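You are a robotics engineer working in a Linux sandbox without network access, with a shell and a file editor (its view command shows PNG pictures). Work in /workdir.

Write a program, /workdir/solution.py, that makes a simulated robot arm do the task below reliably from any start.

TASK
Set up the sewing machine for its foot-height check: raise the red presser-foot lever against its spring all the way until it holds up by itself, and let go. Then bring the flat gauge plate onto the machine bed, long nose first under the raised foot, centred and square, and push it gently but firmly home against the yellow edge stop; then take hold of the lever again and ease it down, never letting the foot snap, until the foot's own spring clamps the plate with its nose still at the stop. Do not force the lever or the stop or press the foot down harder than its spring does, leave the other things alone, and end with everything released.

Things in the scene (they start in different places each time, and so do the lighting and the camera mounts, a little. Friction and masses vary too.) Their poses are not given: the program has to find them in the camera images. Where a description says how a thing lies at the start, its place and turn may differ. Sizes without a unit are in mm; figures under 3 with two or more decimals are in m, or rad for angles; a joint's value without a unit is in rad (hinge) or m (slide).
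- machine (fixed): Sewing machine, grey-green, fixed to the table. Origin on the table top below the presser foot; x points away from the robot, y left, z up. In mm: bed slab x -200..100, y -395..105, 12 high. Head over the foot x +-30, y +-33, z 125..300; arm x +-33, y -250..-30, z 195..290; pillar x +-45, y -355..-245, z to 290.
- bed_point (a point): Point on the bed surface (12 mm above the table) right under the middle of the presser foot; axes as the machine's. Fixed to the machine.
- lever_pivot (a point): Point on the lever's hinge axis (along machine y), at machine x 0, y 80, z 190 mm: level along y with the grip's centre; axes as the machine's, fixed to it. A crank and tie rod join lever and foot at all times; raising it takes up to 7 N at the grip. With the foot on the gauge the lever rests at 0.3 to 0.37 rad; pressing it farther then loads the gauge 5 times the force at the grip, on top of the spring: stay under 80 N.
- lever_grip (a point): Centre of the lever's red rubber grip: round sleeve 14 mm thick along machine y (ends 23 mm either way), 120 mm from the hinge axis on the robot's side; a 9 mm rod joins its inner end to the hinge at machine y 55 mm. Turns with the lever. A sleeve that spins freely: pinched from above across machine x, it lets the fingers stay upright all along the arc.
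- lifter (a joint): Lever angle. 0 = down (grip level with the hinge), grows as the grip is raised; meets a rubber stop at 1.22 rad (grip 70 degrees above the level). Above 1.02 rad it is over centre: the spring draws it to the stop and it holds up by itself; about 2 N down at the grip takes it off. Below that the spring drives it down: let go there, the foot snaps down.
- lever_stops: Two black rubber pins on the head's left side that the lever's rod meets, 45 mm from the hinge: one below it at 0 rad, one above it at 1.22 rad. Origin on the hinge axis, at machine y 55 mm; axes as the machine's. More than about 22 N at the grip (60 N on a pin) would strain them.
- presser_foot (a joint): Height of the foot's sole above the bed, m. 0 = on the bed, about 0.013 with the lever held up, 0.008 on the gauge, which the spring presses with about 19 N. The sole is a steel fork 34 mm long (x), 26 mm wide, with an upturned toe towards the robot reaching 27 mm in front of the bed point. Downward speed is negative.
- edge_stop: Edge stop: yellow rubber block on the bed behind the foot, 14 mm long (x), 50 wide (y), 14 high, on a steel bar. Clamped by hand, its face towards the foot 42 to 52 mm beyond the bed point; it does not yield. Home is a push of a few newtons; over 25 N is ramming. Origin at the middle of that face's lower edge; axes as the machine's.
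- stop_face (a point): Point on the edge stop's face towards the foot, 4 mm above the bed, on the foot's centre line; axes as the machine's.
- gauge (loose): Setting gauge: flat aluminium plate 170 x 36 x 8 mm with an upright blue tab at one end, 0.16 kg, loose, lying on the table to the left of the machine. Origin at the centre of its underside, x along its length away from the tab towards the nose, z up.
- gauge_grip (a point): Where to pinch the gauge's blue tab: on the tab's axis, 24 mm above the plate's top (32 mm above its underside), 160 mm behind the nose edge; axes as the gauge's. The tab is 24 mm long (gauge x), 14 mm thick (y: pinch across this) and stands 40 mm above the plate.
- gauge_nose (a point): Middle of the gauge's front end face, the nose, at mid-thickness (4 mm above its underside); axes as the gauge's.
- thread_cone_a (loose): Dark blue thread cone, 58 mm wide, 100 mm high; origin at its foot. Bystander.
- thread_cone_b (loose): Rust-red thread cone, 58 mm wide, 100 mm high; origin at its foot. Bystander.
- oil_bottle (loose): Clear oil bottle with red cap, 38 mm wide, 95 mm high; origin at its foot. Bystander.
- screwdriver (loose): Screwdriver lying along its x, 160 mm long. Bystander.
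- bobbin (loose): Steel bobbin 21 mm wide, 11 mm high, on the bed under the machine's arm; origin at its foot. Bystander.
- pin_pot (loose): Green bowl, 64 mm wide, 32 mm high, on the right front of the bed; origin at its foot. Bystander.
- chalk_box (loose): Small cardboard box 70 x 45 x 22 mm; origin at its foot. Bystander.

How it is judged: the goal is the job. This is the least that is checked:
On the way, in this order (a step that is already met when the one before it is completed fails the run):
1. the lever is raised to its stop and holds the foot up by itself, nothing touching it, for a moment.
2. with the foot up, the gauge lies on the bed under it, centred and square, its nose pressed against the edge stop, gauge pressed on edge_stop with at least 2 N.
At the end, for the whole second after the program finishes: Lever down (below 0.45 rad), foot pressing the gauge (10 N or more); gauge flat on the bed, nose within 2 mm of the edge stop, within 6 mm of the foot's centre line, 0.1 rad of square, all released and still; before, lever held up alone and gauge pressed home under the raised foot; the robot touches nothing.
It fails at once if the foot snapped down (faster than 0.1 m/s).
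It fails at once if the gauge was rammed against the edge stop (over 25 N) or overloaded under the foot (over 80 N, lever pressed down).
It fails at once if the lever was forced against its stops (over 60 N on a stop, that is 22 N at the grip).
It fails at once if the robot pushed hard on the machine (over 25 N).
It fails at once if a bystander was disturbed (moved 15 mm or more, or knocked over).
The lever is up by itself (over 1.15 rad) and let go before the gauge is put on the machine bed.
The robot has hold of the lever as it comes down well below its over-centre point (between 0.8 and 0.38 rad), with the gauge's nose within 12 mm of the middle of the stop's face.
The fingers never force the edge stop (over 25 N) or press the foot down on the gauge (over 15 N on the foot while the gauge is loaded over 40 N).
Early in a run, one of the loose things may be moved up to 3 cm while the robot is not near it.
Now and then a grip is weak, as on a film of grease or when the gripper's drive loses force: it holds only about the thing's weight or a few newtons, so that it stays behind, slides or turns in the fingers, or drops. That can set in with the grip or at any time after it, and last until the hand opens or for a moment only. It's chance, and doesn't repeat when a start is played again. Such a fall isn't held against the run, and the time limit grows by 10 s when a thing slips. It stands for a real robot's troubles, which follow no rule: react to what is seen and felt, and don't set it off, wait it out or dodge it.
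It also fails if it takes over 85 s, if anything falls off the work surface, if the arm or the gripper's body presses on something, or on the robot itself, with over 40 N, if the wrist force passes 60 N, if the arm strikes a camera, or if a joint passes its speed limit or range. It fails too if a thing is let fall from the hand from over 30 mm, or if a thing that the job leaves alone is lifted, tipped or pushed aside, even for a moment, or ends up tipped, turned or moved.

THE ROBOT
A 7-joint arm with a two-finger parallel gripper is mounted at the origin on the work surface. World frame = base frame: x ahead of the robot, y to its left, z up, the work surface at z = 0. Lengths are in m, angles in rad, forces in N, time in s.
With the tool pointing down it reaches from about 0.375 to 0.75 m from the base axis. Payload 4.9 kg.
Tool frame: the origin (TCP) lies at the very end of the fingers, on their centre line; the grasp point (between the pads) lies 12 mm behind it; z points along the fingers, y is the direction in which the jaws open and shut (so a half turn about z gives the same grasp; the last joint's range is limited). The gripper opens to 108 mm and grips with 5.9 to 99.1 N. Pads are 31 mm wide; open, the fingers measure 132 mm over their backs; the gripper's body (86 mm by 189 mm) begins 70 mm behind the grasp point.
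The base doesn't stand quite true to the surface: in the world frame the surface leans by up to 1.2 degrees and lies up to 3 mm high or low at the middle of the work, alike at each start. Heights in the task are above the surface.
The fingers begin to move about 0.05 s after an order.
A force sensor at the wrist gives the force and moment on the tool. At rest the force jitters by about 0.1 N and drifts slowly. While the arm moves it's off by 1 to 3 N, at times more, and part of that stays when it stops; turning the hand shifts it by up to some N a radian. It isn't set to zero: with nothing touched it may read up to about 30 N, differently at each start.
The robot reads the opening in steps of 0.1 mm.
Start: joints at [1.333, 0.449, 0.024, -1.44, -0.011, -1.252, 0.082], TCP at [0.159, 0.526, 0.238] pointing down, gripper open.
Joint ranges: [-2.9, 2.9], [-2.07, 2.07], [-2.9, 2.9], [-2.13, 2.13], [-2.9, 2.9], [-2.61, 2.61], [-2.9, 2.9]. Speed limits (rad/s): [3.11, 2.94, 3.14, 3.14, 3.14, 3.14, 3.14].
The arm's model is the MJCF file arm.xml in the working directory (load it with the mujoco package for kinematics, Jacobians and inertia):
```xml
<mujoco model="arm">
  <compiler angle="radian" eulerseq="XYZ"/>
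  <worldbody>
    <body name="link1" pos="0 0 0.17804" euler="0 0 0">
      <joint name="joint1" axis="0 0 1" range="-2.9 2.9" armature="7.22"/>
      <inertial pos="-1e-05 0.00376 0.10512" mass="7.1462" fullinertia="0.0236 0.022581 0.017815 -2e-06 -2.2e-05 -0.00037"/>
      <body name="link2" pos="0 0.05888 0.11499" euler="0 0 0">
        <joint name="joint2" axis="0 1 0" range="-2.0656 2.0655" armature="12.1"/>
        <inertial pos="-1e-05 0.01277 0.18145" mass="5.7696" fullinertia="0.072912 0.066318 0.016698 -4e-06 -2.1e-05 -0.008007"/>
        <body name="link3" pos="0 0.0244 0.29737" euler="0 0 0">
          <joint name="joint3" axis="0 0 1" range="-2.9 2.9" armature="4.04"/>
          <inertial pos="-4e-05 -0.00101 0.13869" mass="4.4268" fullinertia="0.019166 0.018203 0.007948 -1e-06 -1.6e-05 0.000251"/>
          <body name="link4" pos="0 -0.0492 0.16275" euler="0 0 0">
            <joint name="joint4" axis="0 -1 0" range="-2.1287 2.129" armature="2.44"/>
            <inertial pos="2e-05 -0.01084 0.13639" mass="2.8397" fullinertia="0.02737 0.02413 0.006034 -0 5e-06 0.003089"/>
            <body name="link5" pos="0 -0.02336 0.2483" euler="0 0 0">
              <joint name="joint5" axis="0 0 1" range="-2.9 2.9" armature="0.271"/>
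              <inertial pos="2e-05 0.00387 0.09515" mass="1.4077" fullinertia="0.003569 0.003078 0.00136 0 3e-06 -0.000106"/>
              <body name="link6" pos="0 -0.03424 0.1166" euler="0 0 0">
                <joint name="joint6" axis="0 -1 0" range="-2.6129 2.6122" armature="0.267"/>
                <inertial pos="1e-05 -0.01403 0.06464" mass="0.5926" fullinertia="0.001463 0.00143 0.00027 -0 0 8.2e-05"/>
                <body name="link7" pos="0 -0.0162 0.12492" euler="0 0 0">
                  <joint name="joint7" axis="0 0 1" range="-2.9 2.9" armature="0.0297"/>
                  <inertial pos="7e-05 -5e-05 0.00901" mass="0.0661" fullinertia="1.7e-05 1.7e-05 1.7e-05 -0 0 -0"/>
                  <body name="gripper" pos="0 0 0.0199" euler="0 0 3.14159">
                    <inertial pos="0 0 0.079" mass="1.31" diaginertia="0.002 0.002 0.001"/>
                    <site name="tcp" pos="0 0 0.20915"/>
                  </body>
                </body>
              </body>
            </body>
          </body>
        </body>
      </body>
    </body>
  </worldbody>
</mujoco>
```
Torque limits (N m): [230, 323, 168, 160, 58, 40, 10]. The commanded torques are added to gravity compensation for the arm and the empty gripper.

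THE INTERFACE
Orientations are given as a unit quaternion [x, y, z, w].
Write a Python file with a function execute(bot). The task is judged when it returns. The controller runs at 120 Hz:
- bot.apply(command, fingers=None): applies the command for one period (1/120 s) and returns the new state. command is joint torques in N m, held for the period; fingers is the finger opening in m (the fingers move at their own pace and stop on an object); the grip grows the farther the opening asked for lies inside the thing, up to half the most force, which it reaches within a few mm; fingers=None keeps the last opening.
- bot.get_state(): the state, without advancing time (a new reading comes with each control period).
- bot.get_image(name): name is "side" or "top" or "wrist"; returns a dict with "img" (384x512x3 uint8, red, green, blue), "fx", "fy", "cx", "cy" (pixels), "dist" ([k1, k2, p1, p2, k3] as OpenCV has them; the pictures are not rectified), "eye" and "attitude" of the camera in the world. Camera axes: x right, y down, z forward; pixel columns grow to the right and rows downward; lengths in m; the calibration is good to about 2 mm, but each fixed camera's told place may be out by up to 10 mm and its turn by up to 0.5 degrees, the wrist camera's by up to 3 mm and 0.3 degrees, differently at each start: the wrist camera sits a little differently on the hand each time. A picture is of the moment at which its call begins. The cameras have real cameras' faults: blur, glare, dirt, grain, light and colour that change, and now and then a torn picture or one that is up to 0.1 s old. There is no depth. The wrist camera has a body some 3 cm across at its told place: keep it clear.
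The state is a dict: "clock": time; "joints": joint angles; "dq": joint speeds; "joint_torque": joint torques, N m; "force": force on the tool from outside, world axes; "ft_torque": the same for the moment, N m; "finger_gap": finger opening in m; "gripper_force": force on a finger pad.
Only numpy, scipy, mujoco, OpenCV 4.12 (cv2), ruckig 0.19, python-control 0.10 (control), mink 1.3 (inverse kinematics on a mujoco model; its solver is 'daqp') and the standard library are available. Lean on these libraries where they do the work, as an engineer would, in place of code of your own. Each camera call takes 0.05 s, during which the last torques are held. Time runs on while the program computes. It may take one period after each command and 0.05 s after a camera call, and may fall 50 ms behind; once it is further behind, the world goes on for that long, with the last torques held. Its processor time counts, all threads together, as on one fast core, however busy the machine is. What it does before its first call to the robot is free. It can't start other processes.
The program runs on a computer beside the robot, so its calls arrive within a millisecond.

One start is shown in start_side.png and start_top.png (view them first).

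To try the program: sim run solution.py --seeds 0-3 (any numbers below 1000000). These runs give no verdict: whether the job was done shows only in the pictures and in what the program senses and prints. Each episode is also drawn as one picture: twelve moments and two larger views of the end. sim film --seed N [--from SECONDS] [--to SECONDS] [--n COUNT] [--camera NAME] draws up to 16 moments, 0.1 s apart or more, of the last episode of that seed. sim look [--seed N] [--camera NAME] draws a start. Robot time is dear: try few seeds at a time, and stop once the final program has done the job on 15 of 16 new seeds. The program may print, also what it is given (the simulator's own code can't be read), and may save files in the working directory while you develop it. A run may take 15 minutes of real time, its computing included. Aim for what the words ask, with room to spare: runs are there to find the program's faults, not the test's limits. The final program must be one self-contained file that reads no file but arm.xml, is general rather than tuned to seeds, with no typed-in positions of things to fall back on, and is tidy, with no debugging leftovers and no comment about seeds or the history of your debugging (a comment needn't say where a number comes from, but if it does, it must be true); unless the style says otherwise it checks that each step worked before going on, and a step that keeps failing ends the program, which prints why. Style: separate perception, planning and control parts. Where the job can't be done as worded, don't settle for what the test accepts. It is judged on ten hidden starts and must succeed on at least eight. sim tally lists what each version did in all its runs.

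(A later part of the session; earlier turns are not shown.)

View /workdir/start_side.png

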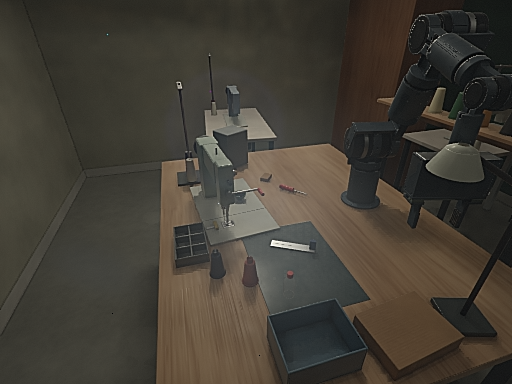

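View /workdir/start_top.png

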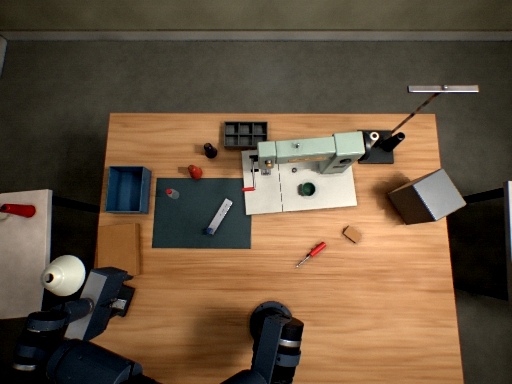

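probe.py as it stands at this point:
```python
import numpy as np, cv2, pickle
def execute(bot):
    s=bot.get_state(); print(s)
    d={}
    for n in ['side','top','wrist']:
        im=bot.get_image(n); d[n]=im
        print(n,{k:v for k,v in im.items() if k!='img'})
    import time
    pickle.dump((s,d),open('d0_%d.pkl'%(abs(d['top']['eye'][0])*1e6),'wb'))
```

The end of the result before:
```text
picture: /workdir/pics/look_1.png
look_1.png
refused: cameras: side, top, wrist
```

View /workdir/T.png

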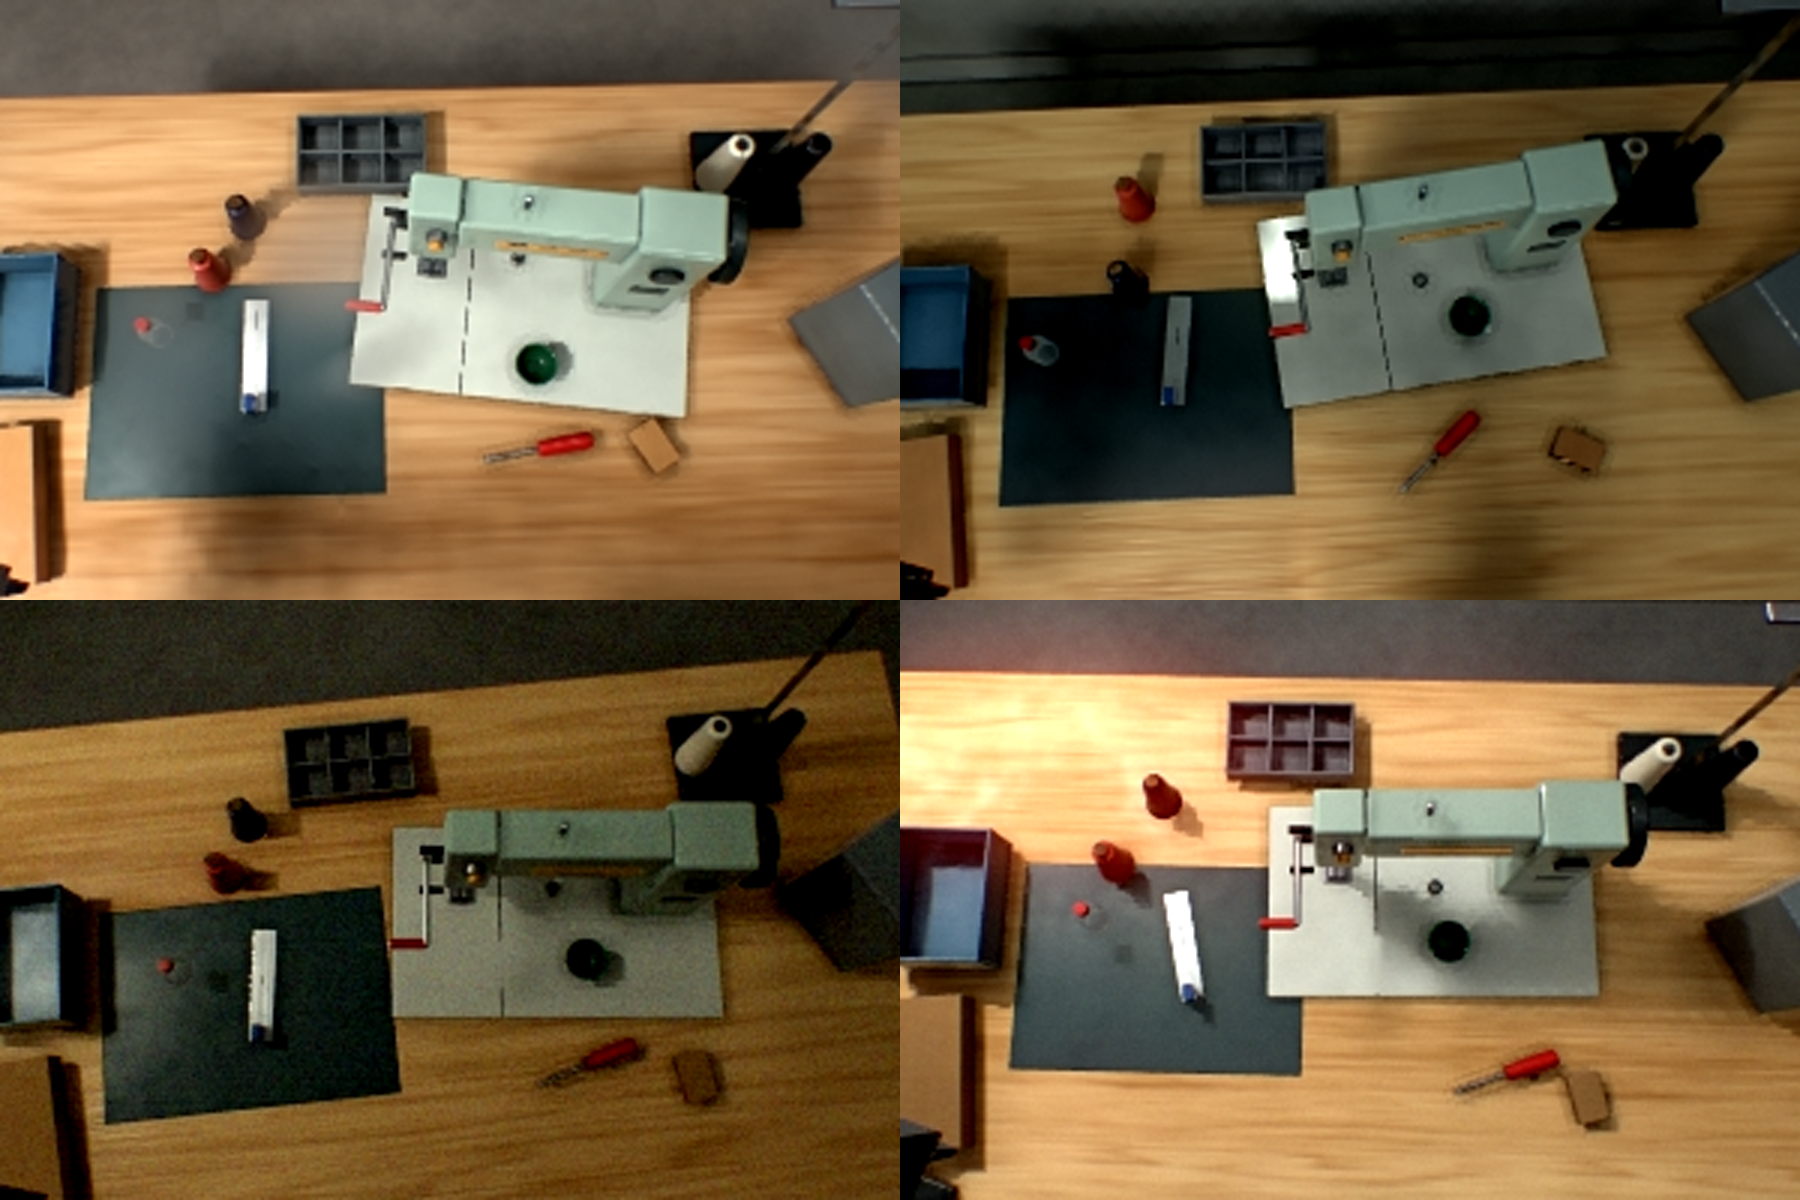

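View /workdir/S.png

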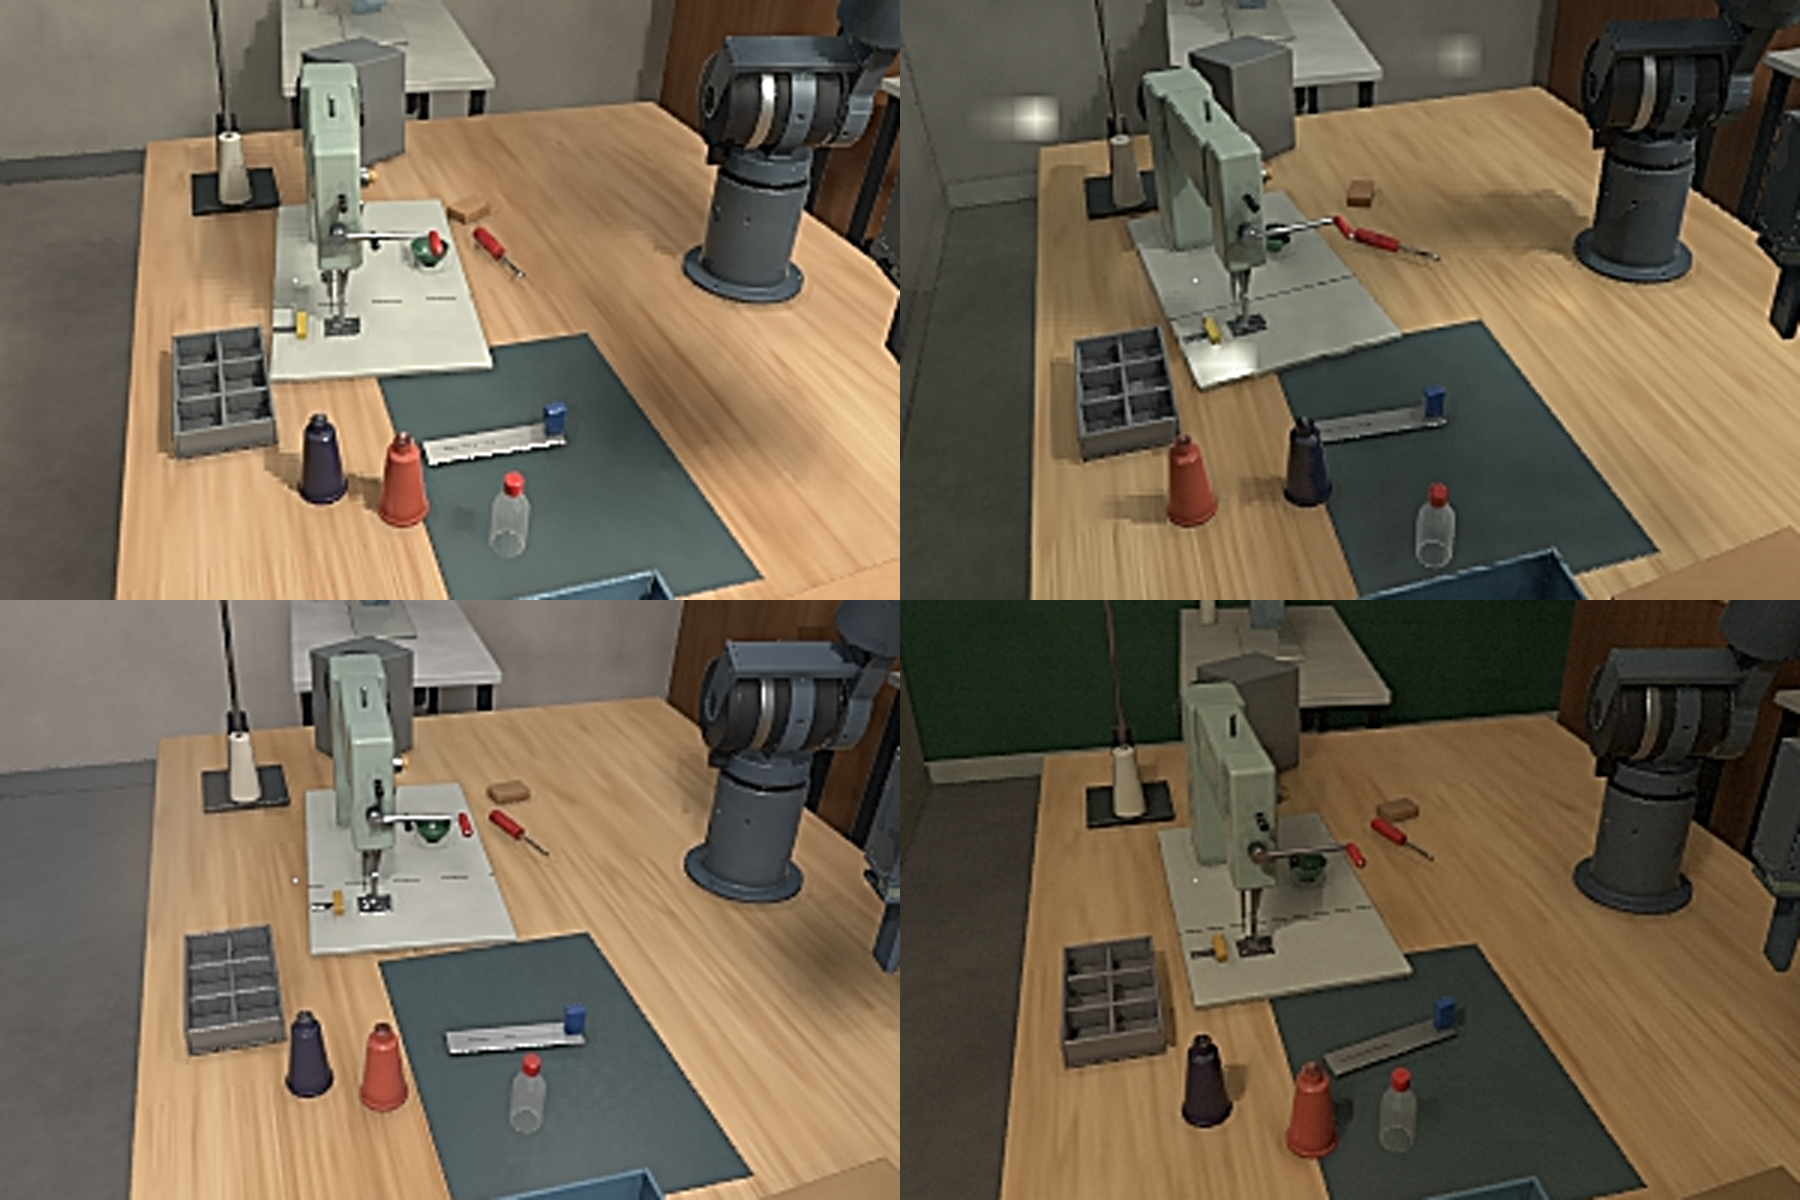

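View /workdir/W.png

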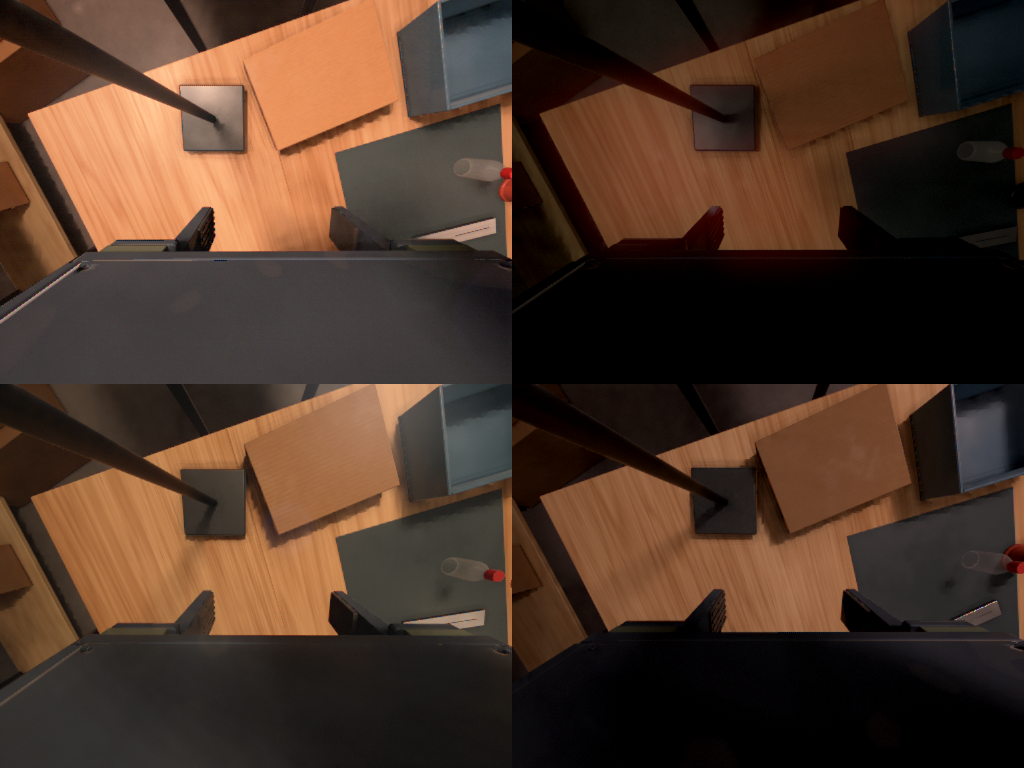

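```bash
cd /workdir; cat > g.py <<'E'
import pickle,mujoco,numpy as np
from scipy.spatial.transform import Rotation as R
np.set_printoptions(precision=4,suppress=True)
m=mujoco.MjModel.from_xml_path('arm.xml');D=mujoco.MjData(m)
px={'305004':[(365,305),(352,383),(686,416),(255,403)],'282389':[(388,330),(384,407),(707,354),(270,397)],'297235':[(407,343),(392,416),(723,416),(260,432)],'309797':[(377,323),(368,396),(700,396),(290,393)]}
for f in px:
    s,d=pickle.load(open(f'd0_{f}.pkl','rb'))
    D.qpos[:]=s['joints'];mujoco.mj_forward(m,D)
    Rt=D.site_xmat[0].reshape(3,3);p=D.site_xpos[0]
    w=d['wrist'];print(Rt,p,Rt.T@(w['eye']-p),Rt.T@R.from_quat(w['attitude']).as_matrix(),D.qfrc_bias,s['joint_torque'],sep='\n') if f=='305004' else 0
    c=d['top'];Rc=R.from_quat(c['attitude']).as_matrix()
    for (u,v),z in zip(px[f],[.19,.012,.012,.03]):
        u=u/3+120;v=v/3+90
        r=Rc@[(u-c['cx'])/c['fx'],(v-c['cy'])/c['fy'],1];print(c['eye']+r*(z-c['eye'][2])/r[2],end='')
    print()
E
python g.py; for s in 6 7 8 9 10 11 12 13 14 15 16 17; do sim look --seed $s --camera top; done; python -c "
import cv2,glob
for f in glob.glob('pics/*'): print(f,cv2.imread(f).shape)"
```

View /workdir/pics/look_1.png

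```text
[[ 0.2896  0.9571 -0.0003]
 [ 0.9571 -0.2896 -0.0011]
 [-0.0011 -0.     -1.    ]]
[0.1592 0.5262 0.238 ]
[ 0.0767 -0.0154 -0.1882]
[[-0.0001 -0.9696 -0.2446]
 [ 1.     -0.     -0.0003]
 [ 0.0003 -0.2446  0.9696]]
[  0.     -39.8063  -2.022   14.7987  -0.8618  -0.0038   0.    ]
[  0.3726 -39.2149  -1.7362  14.9352  -0.8171   0.0565   0.0253]
[0.5531 0.1091 0.19  ][0.4765 0.1377 0.012 ][ 0.4143 -0.3559  0.012 ][0.4484 0.2777 0.03  ]
[0.5101 0.1003 0.19  ][0.4301 0.114  0.012 ][ 0.4916 -0.3804  0.012 ][0.4494 0.2816 0.03  ]
[0.5063 0.0636 0.19  ][0.4316 0.093  0.012 ][ 0.3795 -0.4066  0.012 ][0.4264 0.2888 0.03  ]
[0.5066 0.1176 0.19  ][0.4266 0.1344 0.012 ][ 0.439 -0.369  0.012][0.4266 0.2495 0.03  ]
picture: /workdir/pics/look_3.png
picture: /workdir/pics/look_4.png
picture: /workdir/pics/look_5.png
picture: /workdir/pics/look_6.png
picture: /workdir/pics/look_7.png
picture: /workdir/pics/look_8.png
picture: /workdir/pics/look_9.png
picture: /workdir/pics/look_10.png
picture: /workdir/pics/look_11.png
picture: /workdir/pics/look_12.png
picture: /workdir/pics/look_13.png
picture: /workdir/pics/look_14.png
pics/look_12.png (384, 512, 3)
pics/look_5.png (384, 512, 3)
pics/look_10.png (384, 512, 3)
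pics/look_8.png (384, 512, 3)
pics/look_9.png (384, 512, 3)
pics/look_4.png (384, 512, 3)
pics/look_3.png (384, 512, 3)
pics/look_6.png (384, 512, 3)
pics/look_7.png (384, 512, 3)
pics/look_14.png (384, 512, 3)
pics/look_13.png (384, 512, 3)
pics/look_11.png (384, 512, 3)
pics/look_1.png (384, 512, 3)
```

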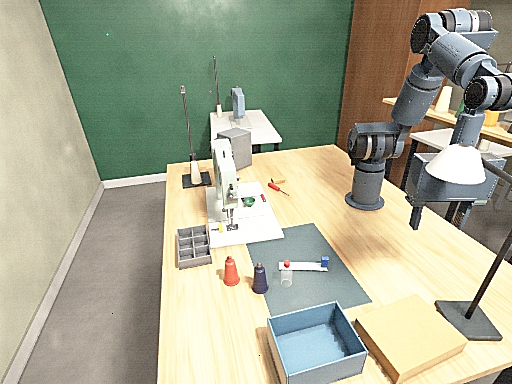

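```bash
cd /workdir; python -c "
import cv2,numpy as np
L=[cv2.resize(cv2.imread(f'pics/look_{i}.png')[80:300,100:400],None,fx=2,fy=2) for i in range(3,15)]
cv2.imwrite('T.png',np.vstack([np.hstack(L[i:i+3]) for i in range(0,12,3)]))"
```

View /workdir/T.png

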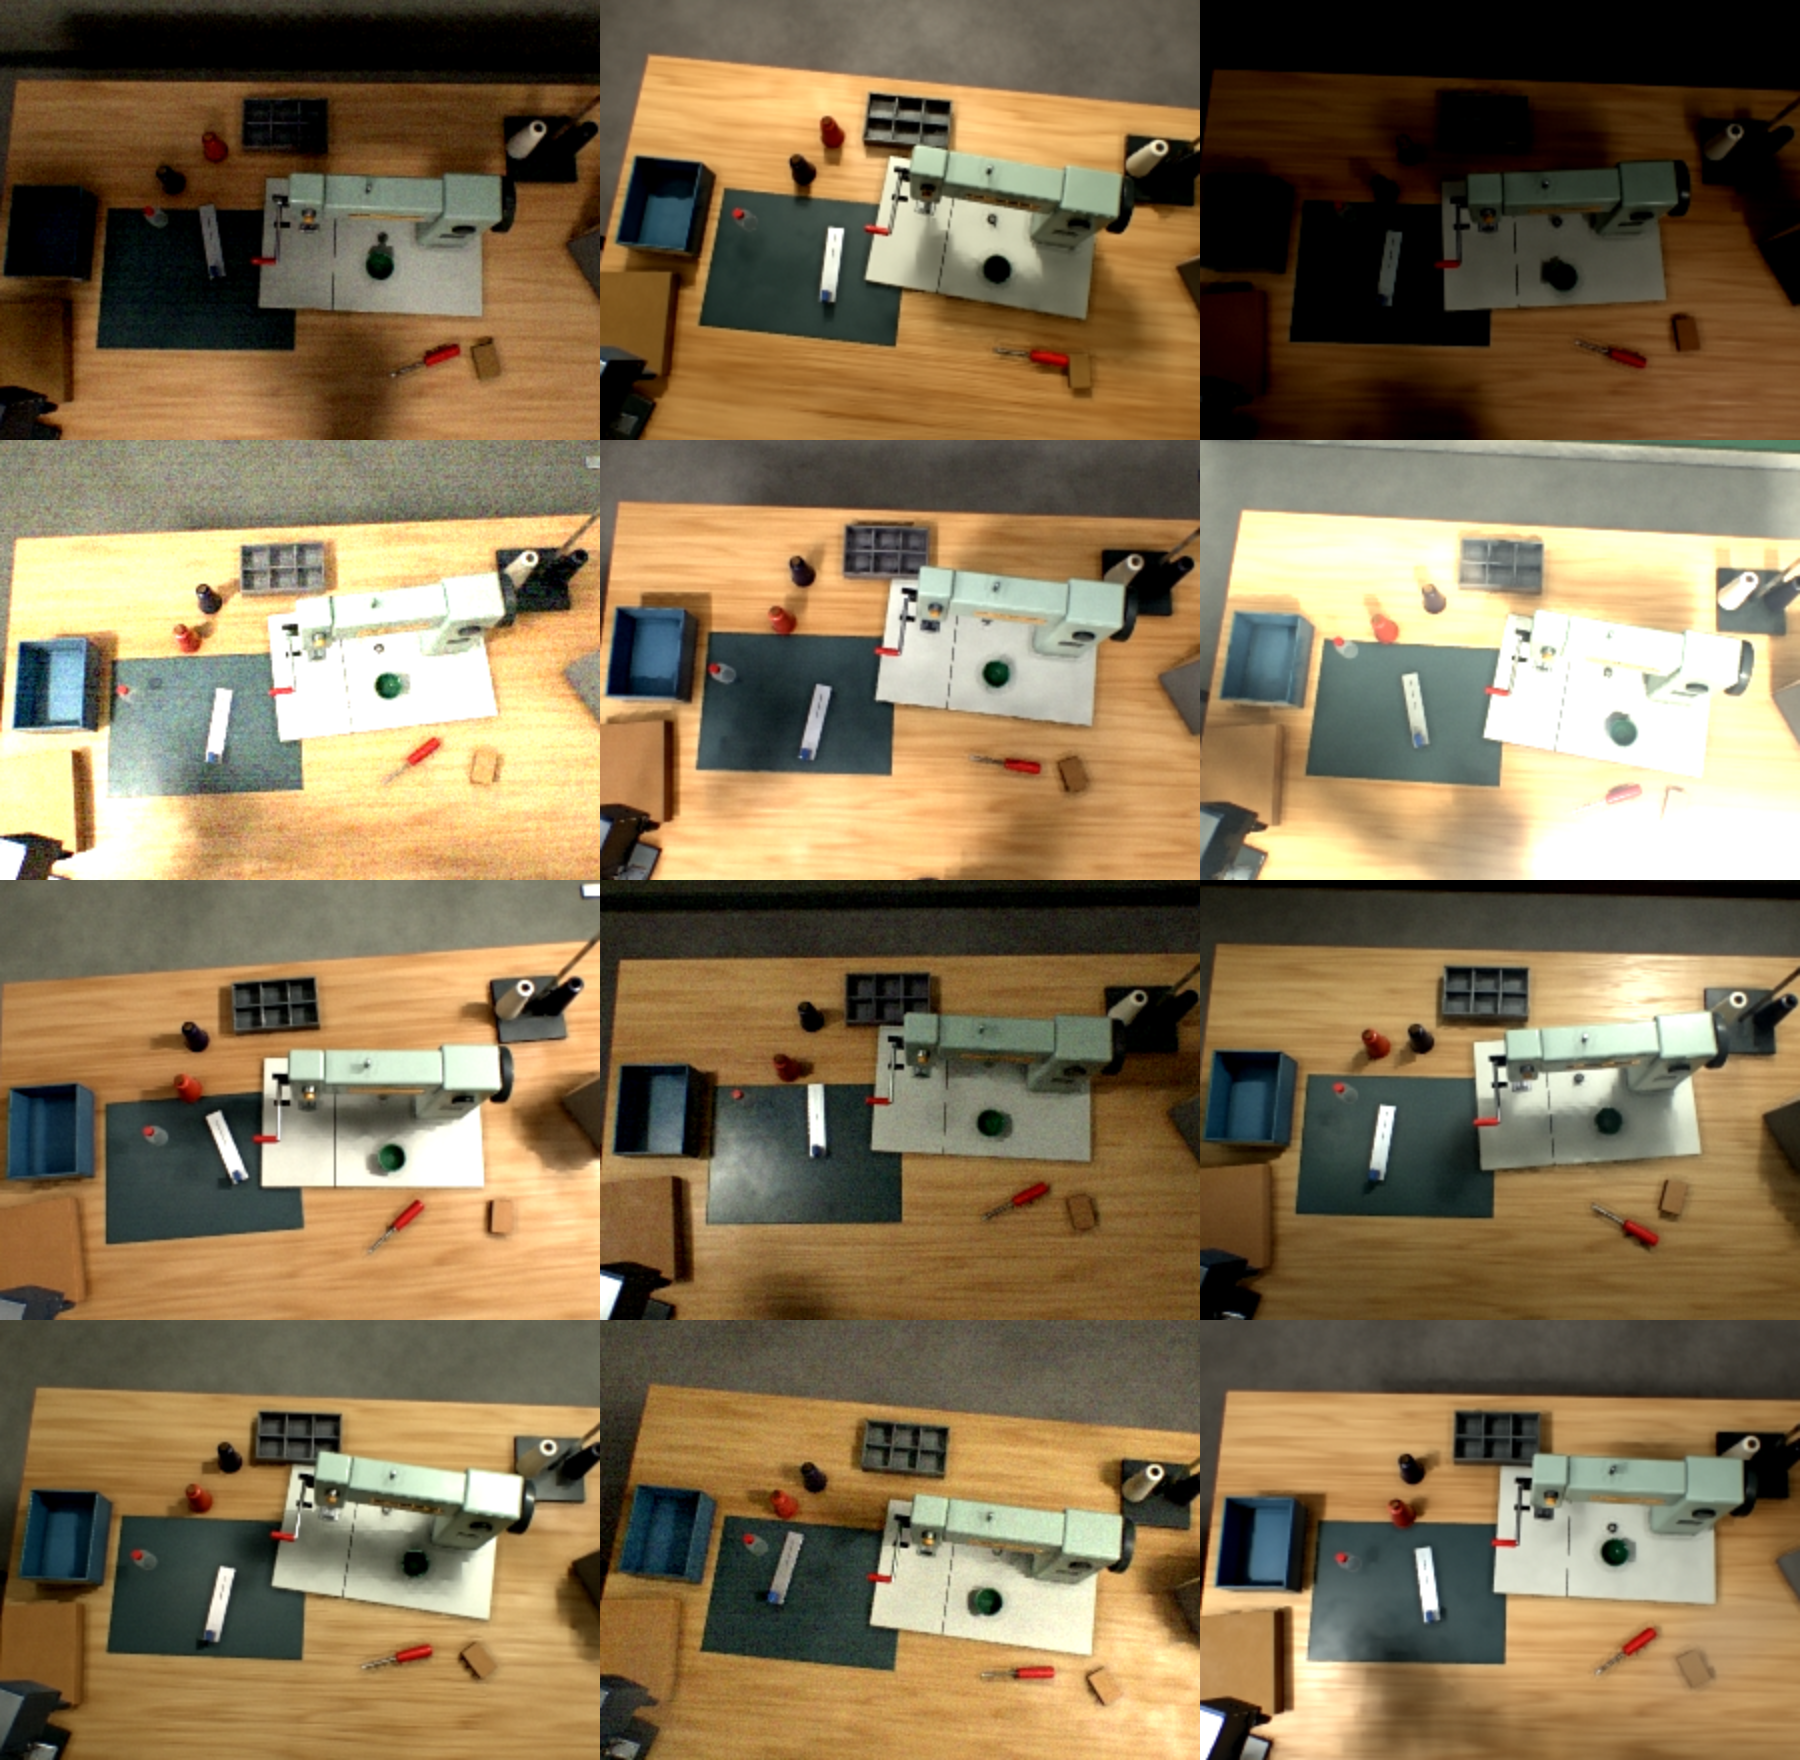

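```bash
cd /workdir; cat > ik.py <<'E'
import mujoco,numpy as np
from scipy.spatial.transform import Rotation as R
from scipy.optimize import least_squares
np.set_printoptions(precision=2,suppress=True)
m=mujoco.MjModel.from_xml_path('arm.xml');D=mujoco.MjData(m)
def fk(q):
    D.qpos[:]=q;mujoco.mj_kinematics(m,D);return D.site_xpos[0].copy(),D.site_xmat[0].reshape(3,3).copy()
def ik(p,Rt,q3):
    def f(q):
        a,b=fk(q);return np.r_[a-p,R.from_matrix(b@Rt.T).as_rotvec(),q[2]-q3]
    r=least_squares(f,[-q3*.7,.4,q3,-1.8,0,-.9,0]);fk(r.x);return r.x,round(r.cost,6),D.xpos[4].copy()
dn=np.diag([1,-1,-1.])
for p,yaw,t in [((.415,0,.035),0,15),((.415,0,.035),0,20),((.41,-.03,.035),.15,15),((.38,.22,.02),.3,15),((.51,0,.035),0,15)]:
    print(p,yaw,t)
    for q3 in [0.6,0,-.4,-.8,-1.2,-1.5]:
        print(q3,*ik(p,R.from_euler('ZY',[yaw,-np.radians(t)]).as_matrix()@dn,q3))
for p,t in [((.5,.1,.18),10),((.64,.1,.29),10)]:
    for q3 in [0,-.8,-1.2]:
        print(q3,*ik(p,R.from_euler('YZ',[-np.radians(t),np.pi/2]).as_matrix()@dn,q3))
E
python ik.py
```

```text
(0.415, 0, 0.035) 0 15
0.6 [-0.51  0.36  0.6  -2.58 -1.61 -0.21  1.61] 0.0 [ 0.18 -0.05  0.71]
0 [ 0.11  0.41  0.   -2.39 -0.35 -0.09  0.46] 0.0 [0.18 0.05 0.72]
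-0.4 [ 0.4   0.53 -0.4  -2.18  0.74 -0.27 -0.62] 0.0 [0.18 0.12 0.7 ]
-0.8 [ 0.63  0.73 -0.8  -2.09  1.22 -0.52 -1.06] 0.0 [0.2  0.2  0.66]
-1.2 [ 0.76  1.07 -1.2  -2.05  1.53 -0.94 -1.27] 0.0 [0.23 0.31 0.55]
-1.5 [ 2.39 -0.98 -1.5  -2.33 -1.36 -1.22  1.61] 0.0 [ 0.25 -0.34  0.51]
(0.415, 0, 0.035) 0 20
0.6 [-0.62  0.38  0.6  -2.64 -2.31 -0.25  2.21] 0.0 [ 0.19 -0.08  0.71]
0 [ 0.09  0.44 -0.   -2.38  0.53  0.04 -0.45] 0.000146 [0.19 0.05 0.71]
-0.4 [ 0.36  0.51 -0.4  -2.23  1.16 -0.19 -1.08] 0.0 [0.18 0.11 0.7 ]
-0.8 [ 0.6   0.71 -0.8  -2.17  1.48 -0.48 -1.35] 0.0 [0.2  0.19 0.67]
-1.2 [ 0.76  1.06 -1.2  -2.14  1.69 -0.92 -1.43] 0.0 [0.23 0.31 0.56]
-1.5 [ 0.76  1.41 -1.5  -2.14  1.82 -1.37 -1.43] 0.0 [0.27 0.36 0.41]
(0.41, -0.03, 0.035) 0.15 15
0.6 [-0.64  0.35  0.6  -2.59 -1.56 -0.13  1.3 ] 0.0 [ 0.17 -0.08  0.71]
0 [-0.02  0.41 -0.   -2.31  0.26 -0.17 -0.42] 0.0 [0.18 0.03 0.72]
-0.4 [ 0.25  0.52 -0.4  -2.17  0.87 -0.33 -1.04] 0.0 [0.2  0.09 0.7 ]
-0.8 [ 0.49  0.72 -0.8  -2.09  1.26 -0.59 -1.37] 0.0 [0.22 0.17 0.66]
-1.2 [ 0.62  1.07 -1.2  -2.06  1.55 -1.01 -1.55] 0.0 [0.27 0.28 0.56]
-1.5 [ 2.26 -0.98 -1.5  -2.34 -1.35 -1.15  1.34] 0.0 [ 0.2  -0.37  0.51]
(0.38, 0.22, 0.02) 0.3 15
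0.6 [ 0.08  0.44  0.6  -2.52 -1.59 -0.32  1.86] 0.0 [0.22 0.06 0.7 ]
0 [ 0.55  0.47 -0.   -2.41 -1.58 -0.06  1.82] 0.0 [0.16 0.14 0.7 ]
-0.4 [ 0.98  0.61 -0.4  -2.13  0.6  -0.23 -0.2 ] 0.0 [0.11 0.23 0.68]
-0.8 [ 1.19  0.81 -0.8  -2.03  1.2  -0.5  -0.74] 0.0 [0.07 0.31 0.64]
-1.2 [ 1.32  1.15 -1.2  -1.99  1.54 -0.92 -0.95] 0.0 [0.04 0.4  0.52]
-1.5 [ 3.   -1.1  -1.5  -2.27 -1.42 -1.39  1.84] 0.0 [ 0.42 -0.14  0.46]
(0.51, 0, 0.035) 0 15
0.6 [-0.42  0.47  0.6  -2.31 -1.05 -0.33  1.08] 0.0 [ 0.23 -0.06  0.69]
0 [ 0.09  0.53  0.   -2.1  -0.09 -0.26  0.18] 0.0 [0.23 0.06 0.69]
-0.4 [ 0.37  0.65 -0.4  -1.94  0.61 -0.39 -0.46] 0.0 [0.23 0.13 0.67]
-0.8 [ 0.57  0.85 -0.8  -1.84  1.1  -0.63 -0.87] 0.0 [0.24 0.22 0.62]
-1.2 [ 0.69  1.16 -1.2  -1.8   1.47 -1.01 -1.07] 0.0 [0.27 0.31 0.52]
-1.5 [ 0.69  1.44 -1.5  -1.79  1.7  -1.36 -1.13] 0.0 [0.3  0.35 0.4 ]
0 [ 0.31  0.32 -0.   -1.85 -0.07 -0.81 -1.21] 0.0 [0.13 0.08 0.73]
-0.8 [ 0.83  0.61 -0.8  -1.66  0.51 -0.91 -1.69] 0.0 [0.12 0.21 0.69]
-1.2 [ 0.93  0.88 -1.2  -1.59  0.93 -1.12 -2.01] 0.0 [0.14 0.3  0.62]
0 [ 0.24  0.51  0.   -1.22 -0.04 -1.24 -1.32] 0.0 [0.21 0.09 0.69]
-0.8 [ 0.58  0.77 -0.8  -1.04  0.54 -1.34 -1.66] 0.0 [0.22 0.2  0.65]
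-1.2 [ 0.62  0.96 -1.2  -0.98  0.91 -1.48 -1.83] 0.0 [0.25 0.26 0.6 ]
```

```bash
cd /workdir; mkdir -p src data; cat > src/a_head.py <<'E'
"""Sewing-machine foot-height check: raise the lever, push the gauge home, lower the foot on it.

The file has four parts: the given geometry, PERCEPTION (edge models fitted to pictures),
CONTROL (the torque servo and guarded motions) and PLANNING (hand poses and the job's steps).
"""
from collections import deque

import cv2
import mink
import mujoco
import numpy as np
import ruckig
from scipy.spatial.transform import Rotation

cv2.setNumThreads(1)

MM = 1e-3
DT = 1 / 120


class Failure(Exception):
    """A step did not work; the message says why."""


def pose(xyz=(0, 0, 0), rotvec=(0, 0, 0)):
    """A 4x4 rigid transform."""
    out = np.eye(4)
    out[:3, :3] = cv2.Rodrigues(np.array(rotvec, float))[0]
    out[:3, 3] = xyz
    return out


def shift(x=0.0, y=0.0, z=0.0):
    """A translation given in mm."""
    return pose(np.array([x, y, z]) * MM)


def turn(x=0.0, y=0.0, z=0.0):
    return pose(rotvec=(x, y, z))


def rotvec_of(matrix):
    return Rotation.from_matrix(matrix[:3, :3]).as_rotvec()


def heading(frame):
    return np.arctan2(frame[1, 0], frame[0, 0])


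def transform(frame, points):
    return np.asarray(points) @ frame[:3, :3].T + frame[:3, 3]


inv = np.linalg.inv
norm = np.linalg.norm

E
cat > coarse.py <<'E'
exec(open('src/a_head.py').read())
class View:
    def __init__(s,shot):
        s.rgb=shot['img'].astype(np.float32);s.K=np.array([[shot['fx'],0,shot['cx']],[0,shot['fy'],shot['cy']],[0,0,1]])
        s.frame=pose(shot['eye'],Rotation.from_quat(shot['attitude']).as_rotvec())
def scan(view,plane,half,sides,yaws,allowed=None,cell=4*MM):
    n=int(2*half/cell)
    level=cv2.GaussianBlur(np.sqrt(view.rgb[...,2]+4),(0,0),.7)
    best=(-np.inf,None)
    grid=np.array([[cell,0,-half],[0,cell,-half],[0,0,0],[0,0,1]])
    for yaw in yaws:
        frame=plane@turn(z=yaw)
        flat=cv2.warpPerspective(level,view.K@(inv(view.frame)@frame@grid)[:3],(n,n),flags=cv2.INTER_LINEAR|cv2.WARP_INVERSE_MAP,borderMode=cv2.BORDER_REPLICATE)
        sl=[cv2.Sobel(flat,-1,1,0,scale=.25),cv2.Sobel(flat,-1,0,1,scale=.25)]
        sl=[g/(np.abs(g)+1.) for g in sl]
        score=0
        for (x0,y0,x1,y1),sign in sides:
            size=(max(1,round((x1-x0)*MM/cell)),max(1,round((y1-y0)*MM/cell)))
            mean=cv2.blur(sl[y0==y1],size)*sign
            M=np.array([[1,0,-(x0+x1)/2*MM/cell],[0,1,-(y0+y1)/2*MM/cell]])
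            score=score+cv2.warpAffine(mean,M,(n,n))/len(sides)
        if allowed is not None:
            score=score*cv2.warpAffine(allowed,(np.linalg.pinv(grid)@turn(z=yaw)@grid)[:2],(n,n))
        _,top,_,(i,j)=cv2.minMaxLoc(score)
        if top>best[0]: best=(top,frame@pose((i*cell-half,j*cell-half,0)))
    return best
def find_machine(v):
    s,T=scan(v,shift(560,0,12),.56,[((-200,-395,-200,-145),1),((-200,-145,-200,105),1),((-200,105,-50,105),-1),((-50,105,100,105),-1),((-200,-395,-30,-395),1)],np.arange(-.45,.45,.02))
    return s,T@shift(z=-12)
def find_gauge(v,M):
    al=np.zeros((175,175),np.float32);al[45:130,30:145]=1
    s,T=scan(v,M@shift(-100,300,8),.35,[((-60,-18,85,-18),1),((-60,18,85,18),-1)]*2+[((85,-18,85,18),-1)],np.arange(-1.2,1.2,.04),al)
    return s,T@shift(z=-8)
if __name__=='__main__':
    import pickle,glob,time
    shots=[pickle.load(open(f,'rb'))[1]['top'] for f in glob.glob('d0*pkl')]
    shots+=[dict(shots[0],img=cv2.imread(f'pics/look_{i}.png')[...,::-1]) for i in range(3,15)]
    L=[]
    for sh in shots:
        v=View(sh);t=time.time();s,M=find_machine(v);s2,G=find_gauge(v,M);print(round(s,2),round(s2,2),M[:2,3].round(3),round(heading(M),2),G[:2,3].round(3),round(time.time()-t,2))
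        im=cv2.resize(sh['img'][...,::-1].copy(),None,fx=2,fy=2)
        for T,P in((M,[(-200,-395,12),(-200,105,12),(100,105,12),(100,-395,12)]),(G,[(-85,-18,8),(-85,18,8),(85,18,8),(85,-18,8)])):
            p=transform(inv(v.frame)@T,np.array(P)*MM)@v.K.T;p=p[:,:2]/p[:,2:]*2+.5
            cv2.polylines(im,[p.round().astype(np.int32)],True,(255,0,255))
        L.append(im[220:540,330:780])
    cv2.imwrite('T.png',np.vstack([np.hstack(L[i:i+4]) for i in range(0,16,4)]))
E
python coarse.py
```

View /workdir/T.png

```text
0.72 0.79 [0.663 0.015] -0.13 [0.524 0.284] 0.14
0.74 0.8 [0.631 0.034] 0.03 [0.502 0.267] 0.14
0.74 0.85 [ 0.621 -0.031] -0.11 [0.501 0.286] 0.15
0.75 0.79 [0.644 0.037] 0.11 [0.526 0.277] 0.15
0.73 0.79 [0.6   0.061] -0.07 [0.559 0.282] 0.14
0.76 0.83 [0.646 0.019] -0.21 [0.507 0.235] 0.14
0.68 0.76 [0.607 0.108] 0.01 [0.501 0.329] 0.14
0.63 0.74 [0.628 0.046] 0.09 [0.456 0.264] 0.15
0.65 0.81 [0.699 0.007] -0.15 [0.467 0.272] 0.14
0.48 0.72 [ 0.604 -0.022] -0.21 [0.494 0.272] 0.14
0.75 0.85 [0.61  0.063] -0.03 [0.499 0.246] 0.14
0.72 0.83 [0.683 0.029] -0.09 [0.562 0.269] 0.14
0.72 0.81 [0.65  0.033] 0.05 [0.512 0.348] 0.14
0.7 0.83 [0.68 0.01] -0.19 [0.462 0.264] 0.14
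0.69 0.77 [0.596 0.018] -0.17 [0.545 0.342] 0.14
0.75 0.81 [ 0.678 -0.023] -0.09 [0.509 0.244] 0.14
```

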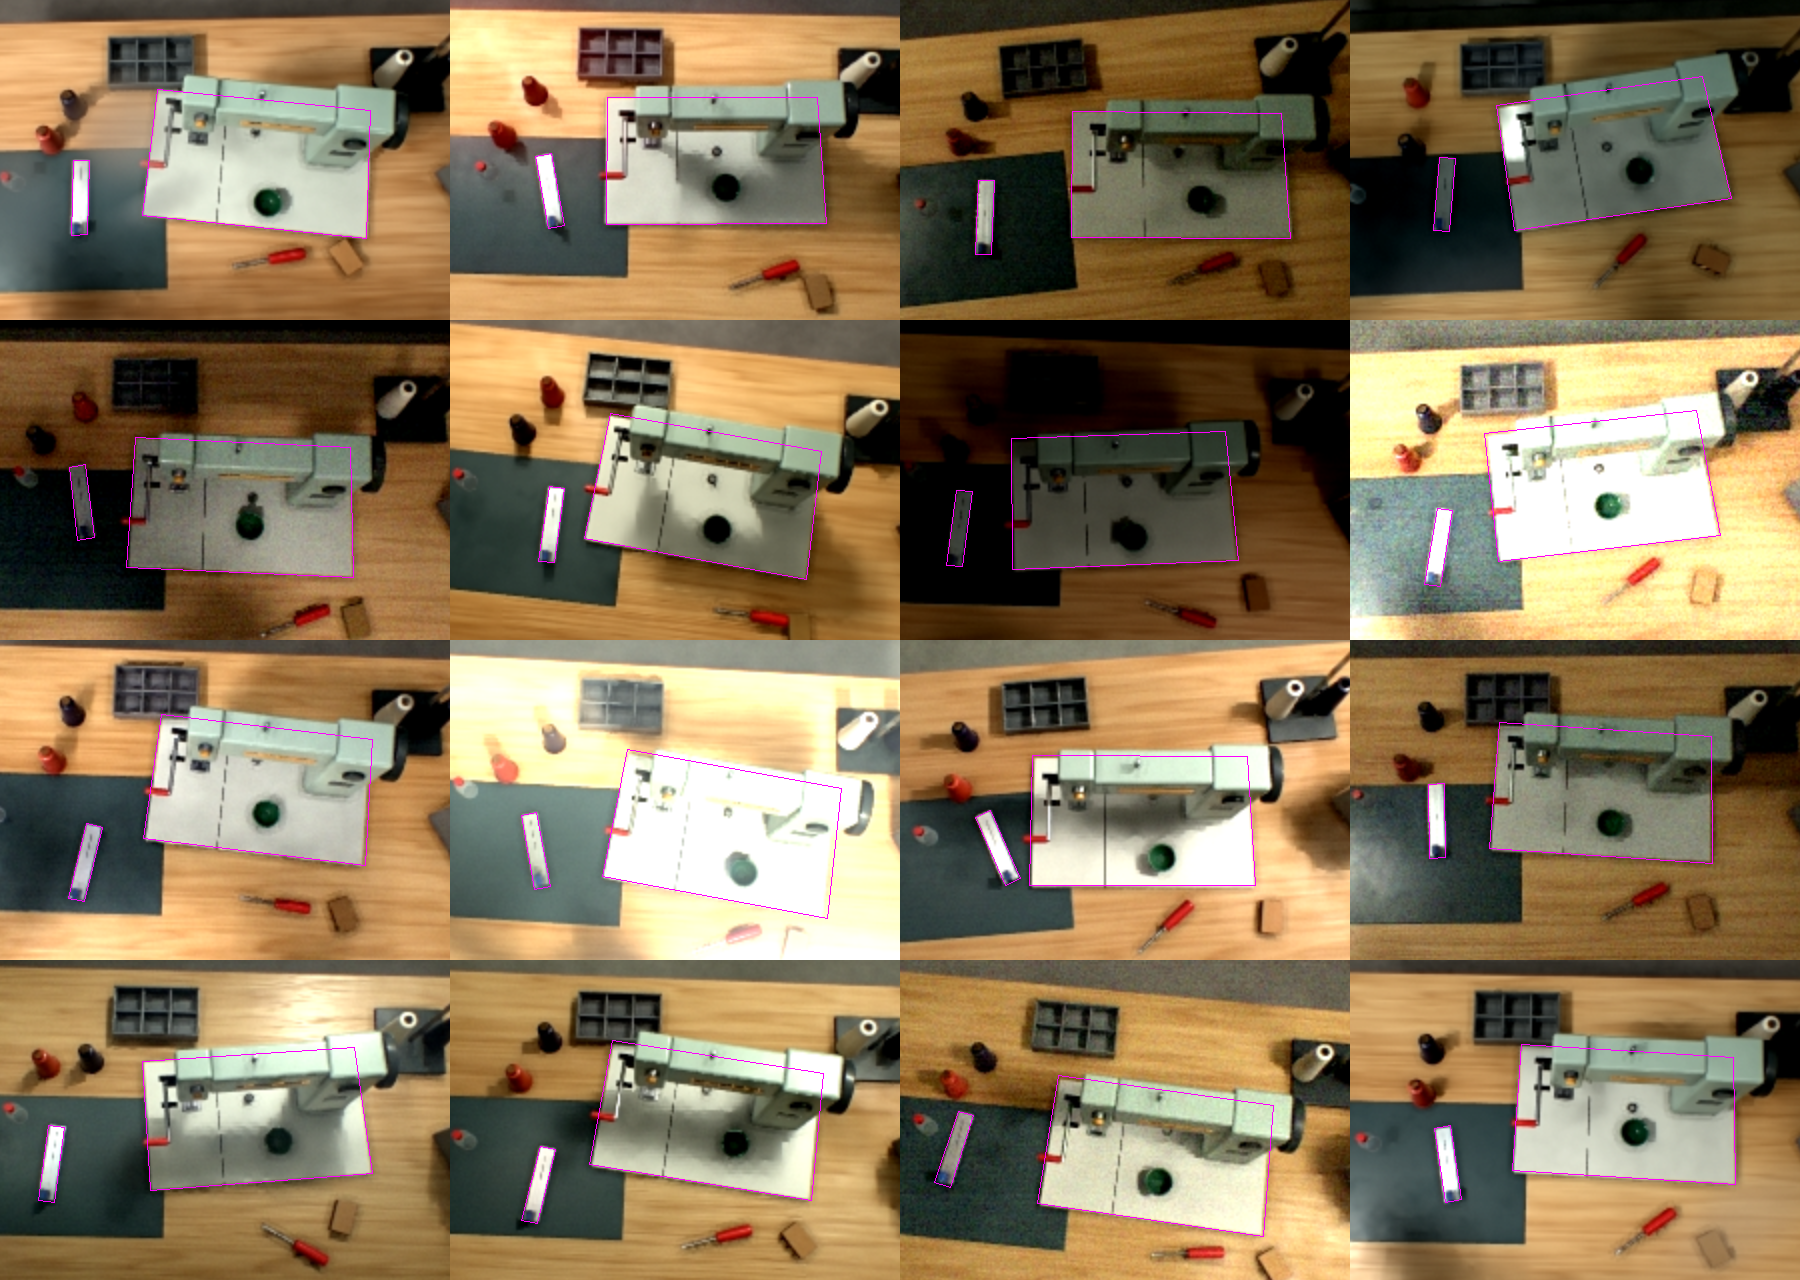

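```bash
cd /workdir; cat > ctl0.py <<'E'
class Arm:
    BANDWIDTH = np.array([22, 22, 22, 24, 30, 30, 40.])
    def __init__(self, bot):
        self.bot = bot
        self.model = mujoco.MjModel.from_xml_path("arm.xml")
        self.data = mujoco.MjData(self.model)
        self.reference = mink.Configuration(self.model)
        self.hand_task = mink.FrameTask("tcp", "site", position_cost=1.0, orientation_cost=0.4)
        self.elbow_task = mink.PostureTask(self.model, cost=[0, 0, 0.02, 0, 0, 0, 0], gain=0.01)
        self.elbow_task.set_target(np.array([0, 0, -0.9, 0, 0, 0, 0]))
        self.limits = [mink.ConfigurationLimit(self.model, gain=0.2, min_distance_from_limits=0.03),
                       mink.VelocityLimit(self.model, {f"joint{i + 1}": 2.0 for i in range(7)})]
        self.integral = np.zeros(7)
        self.speed = np.zeros(7)
        self.inertia = np.zeros((7, 7))
        self.opening = None
        self.log=[]
        self._sense(bot.get_state())
        self.reference.update(self.state["joints"])
        self.target = self.hand.copy()
    def _sense(self, state):
        self.state = state
        self.data.qpos[:] = state["joints"]
        mujoco.mj_forward(self.model, self.data)
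        self.hand = np.eye(4)
        self.hand[:3, :3] = self.data.site_xmat[0].reshape(3, 3)
        self.hand[:3, 3] = self.data.site_xpos[0]
    def step(self, target=None):
        if target is not None: self.target = target
        self.hand_task.set_target(mink.SE3.from_matrix(self.target))
        speed = mink.solve_ik(self.reference, [self.hand_task, self.elbow_task], DT, "daqp", damping=1e-5, limits=self.limits)
        error = self.reference.q - self.state["joints"]
        w = 24
        accel = np.clip((speed - self.speed) / DT,-10,10) + w * w * error + 1.6 * w * ((speed+self.speed)/2 - self.state["dq"])
        torque=np.zeros(7); mujoco.mj_mulM(self.model,self.data,torque,accel)
        push=np.zeros(7); mujoco.mj_mulM(self.model,self.data,push,w*w*error)
        self.integral += 4*DT*push
        self.reference.integrate_inplace(speed, DT)
        self.speed = speed
        self._sense(self.bot.apply(torque + self.integral, self.opening))
        s=self.state
        self.log.append(np.r_[s['clock'],error,speed,self.integral,torque,s['force'],s['ft_torque'],self.target[:3,3]-self.hand[:3,3],s['finger_gap'],s['gripper_force'],s['joints']])
    def wait(self,t):
        for _ in range(round(t/DT)): self.step()
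    def move(self,goal,speed=.3):
        start=self.target.copy();d=goal[:3,3]-start[:3,3];r=rotvec_of(inv(start)@goal)
        L=max(norm(d),.25*norm(r),1e-4)
        inp=ruckig.InputParameter(1);inp.target_position=[L];inp.max_velocity=[speed];inp.max_acceleration=[.8];inp.max_jerk=[5]
        tr=ruckig.Trajectory(1);ruckig.Ruckig(1).calculate(inp,tr)
        for t in np.arange(DT,tr.duration+DT,DT):
            s=tr.at_time(min(t,tr.duration))[0][0]/L
            self.step(pose(d*s)@start@pose(rotvec=r*s))
E
(cat src/a_head.py; sed -n '2,/^if __name__/p' coarse.py | head -n -1; cat ctl0.py; cat <<'E'
import pickle,time
def execute(bot):
    a=Arm(bot);out=[]
    top=bot.get_image('top');v=View(top);_,M=find_machine(v);_,G=find_gauge(v,M)
    a._sense(bot.get_state());a.wait(.2)
    D=turn(x=np.pi)
    def snap():
        a.wait(.4);out.append((a.hand.copy(),bot.get_image('wrist')));a._sense(bot.get_state());a.wait(.1)
    t0=time.process_time()
    a.move(M@shift(-170,230,270)@D);snap()
    a.move(M@shift(-120,86,260)@turn(y=-.15)@turn(z=np.pi/2)@D);snap()
    a.opening=.05
    a.move(M@shift(-120,86,215)@turn(y=-.15)@turn(z=np.pi/2)@D);snap()
    a.move(M@shift(-170,0,240)@turn(y=-.2)@D);snap()
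    a.opening=.014
    a.move(M@shift(-215,-20,130)@turn(y=-.1)@D);snap()
    a.move(M@shift(-170,0,240)@turn(y=-.2)@D)
    a.opening=.06
    a.move(G@shift(-75,0,240)@turn(y=-.1)@D);snap()
    a.move(G@shift(-75,0,140)@turn(y=-.1)@D);snap()
    print((time.process_time()-t0)/len(a.log))
    pickle.dump((top,M,G,out,np.array(a.log)),open('data/s_%d.pkl'%(abs(top['eye'][0])*1e6),'wb'))
E
) > probe.py; sim run probe.py --seeds 0-1;sim run probe.py --seeds 8-9; ls data
```

```text
seed 0: ran (16.16 s, 0.17 s of it while the program computed)
  peaks (forces smoothed over 0.04 s; joint_speed as a share of its limit): {'wrist_N': 2.53, 'joint_speed': 0.45}
  printed:
    0.0012926719457725948
seed 1: ran (16.04 s, 0.16 s of it while the program computed)
  peaks (forces smoothed over 0.04 s; joint_speed as a share of its limit): {'wrist_N': 2.55, 'joint_speed': 0.47}
  printed:
    0.0012902463049353702
seed 0 drawn, picture: /workdir/pics/film_6_0.png
seed 1 drawn, picture: /workdir/pics/film_6_1.png
2 run
seed 8: ran (15.68 s, 0.16 s of it while the program computed)
  peaks (forces smoothed over 0.04 s; joint_speed as a share of its limit): {'wrist_N': 2.54, 'joint_speed': 0.46}
  printed:
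    0.0012764951398432792
seed 9: ran (15.97 s, 0.16 s of it while the program computed)
  peaks (forces smoothed over 0.04 s; joint_speed as a share of its limit): {'wrist_N': 2.56, 'joint_speed': 0.47}
  printed:
    0.0012662127566450089
seed 8 drawn, picture: /workdir/pics/film_8_8.png
seed 9 drawn, picture: /workdir/pics/film_8_9.png
2 run
s_282389.pkl
s_297302.pkl
s_305004.pkl
s_316336.pkl
```

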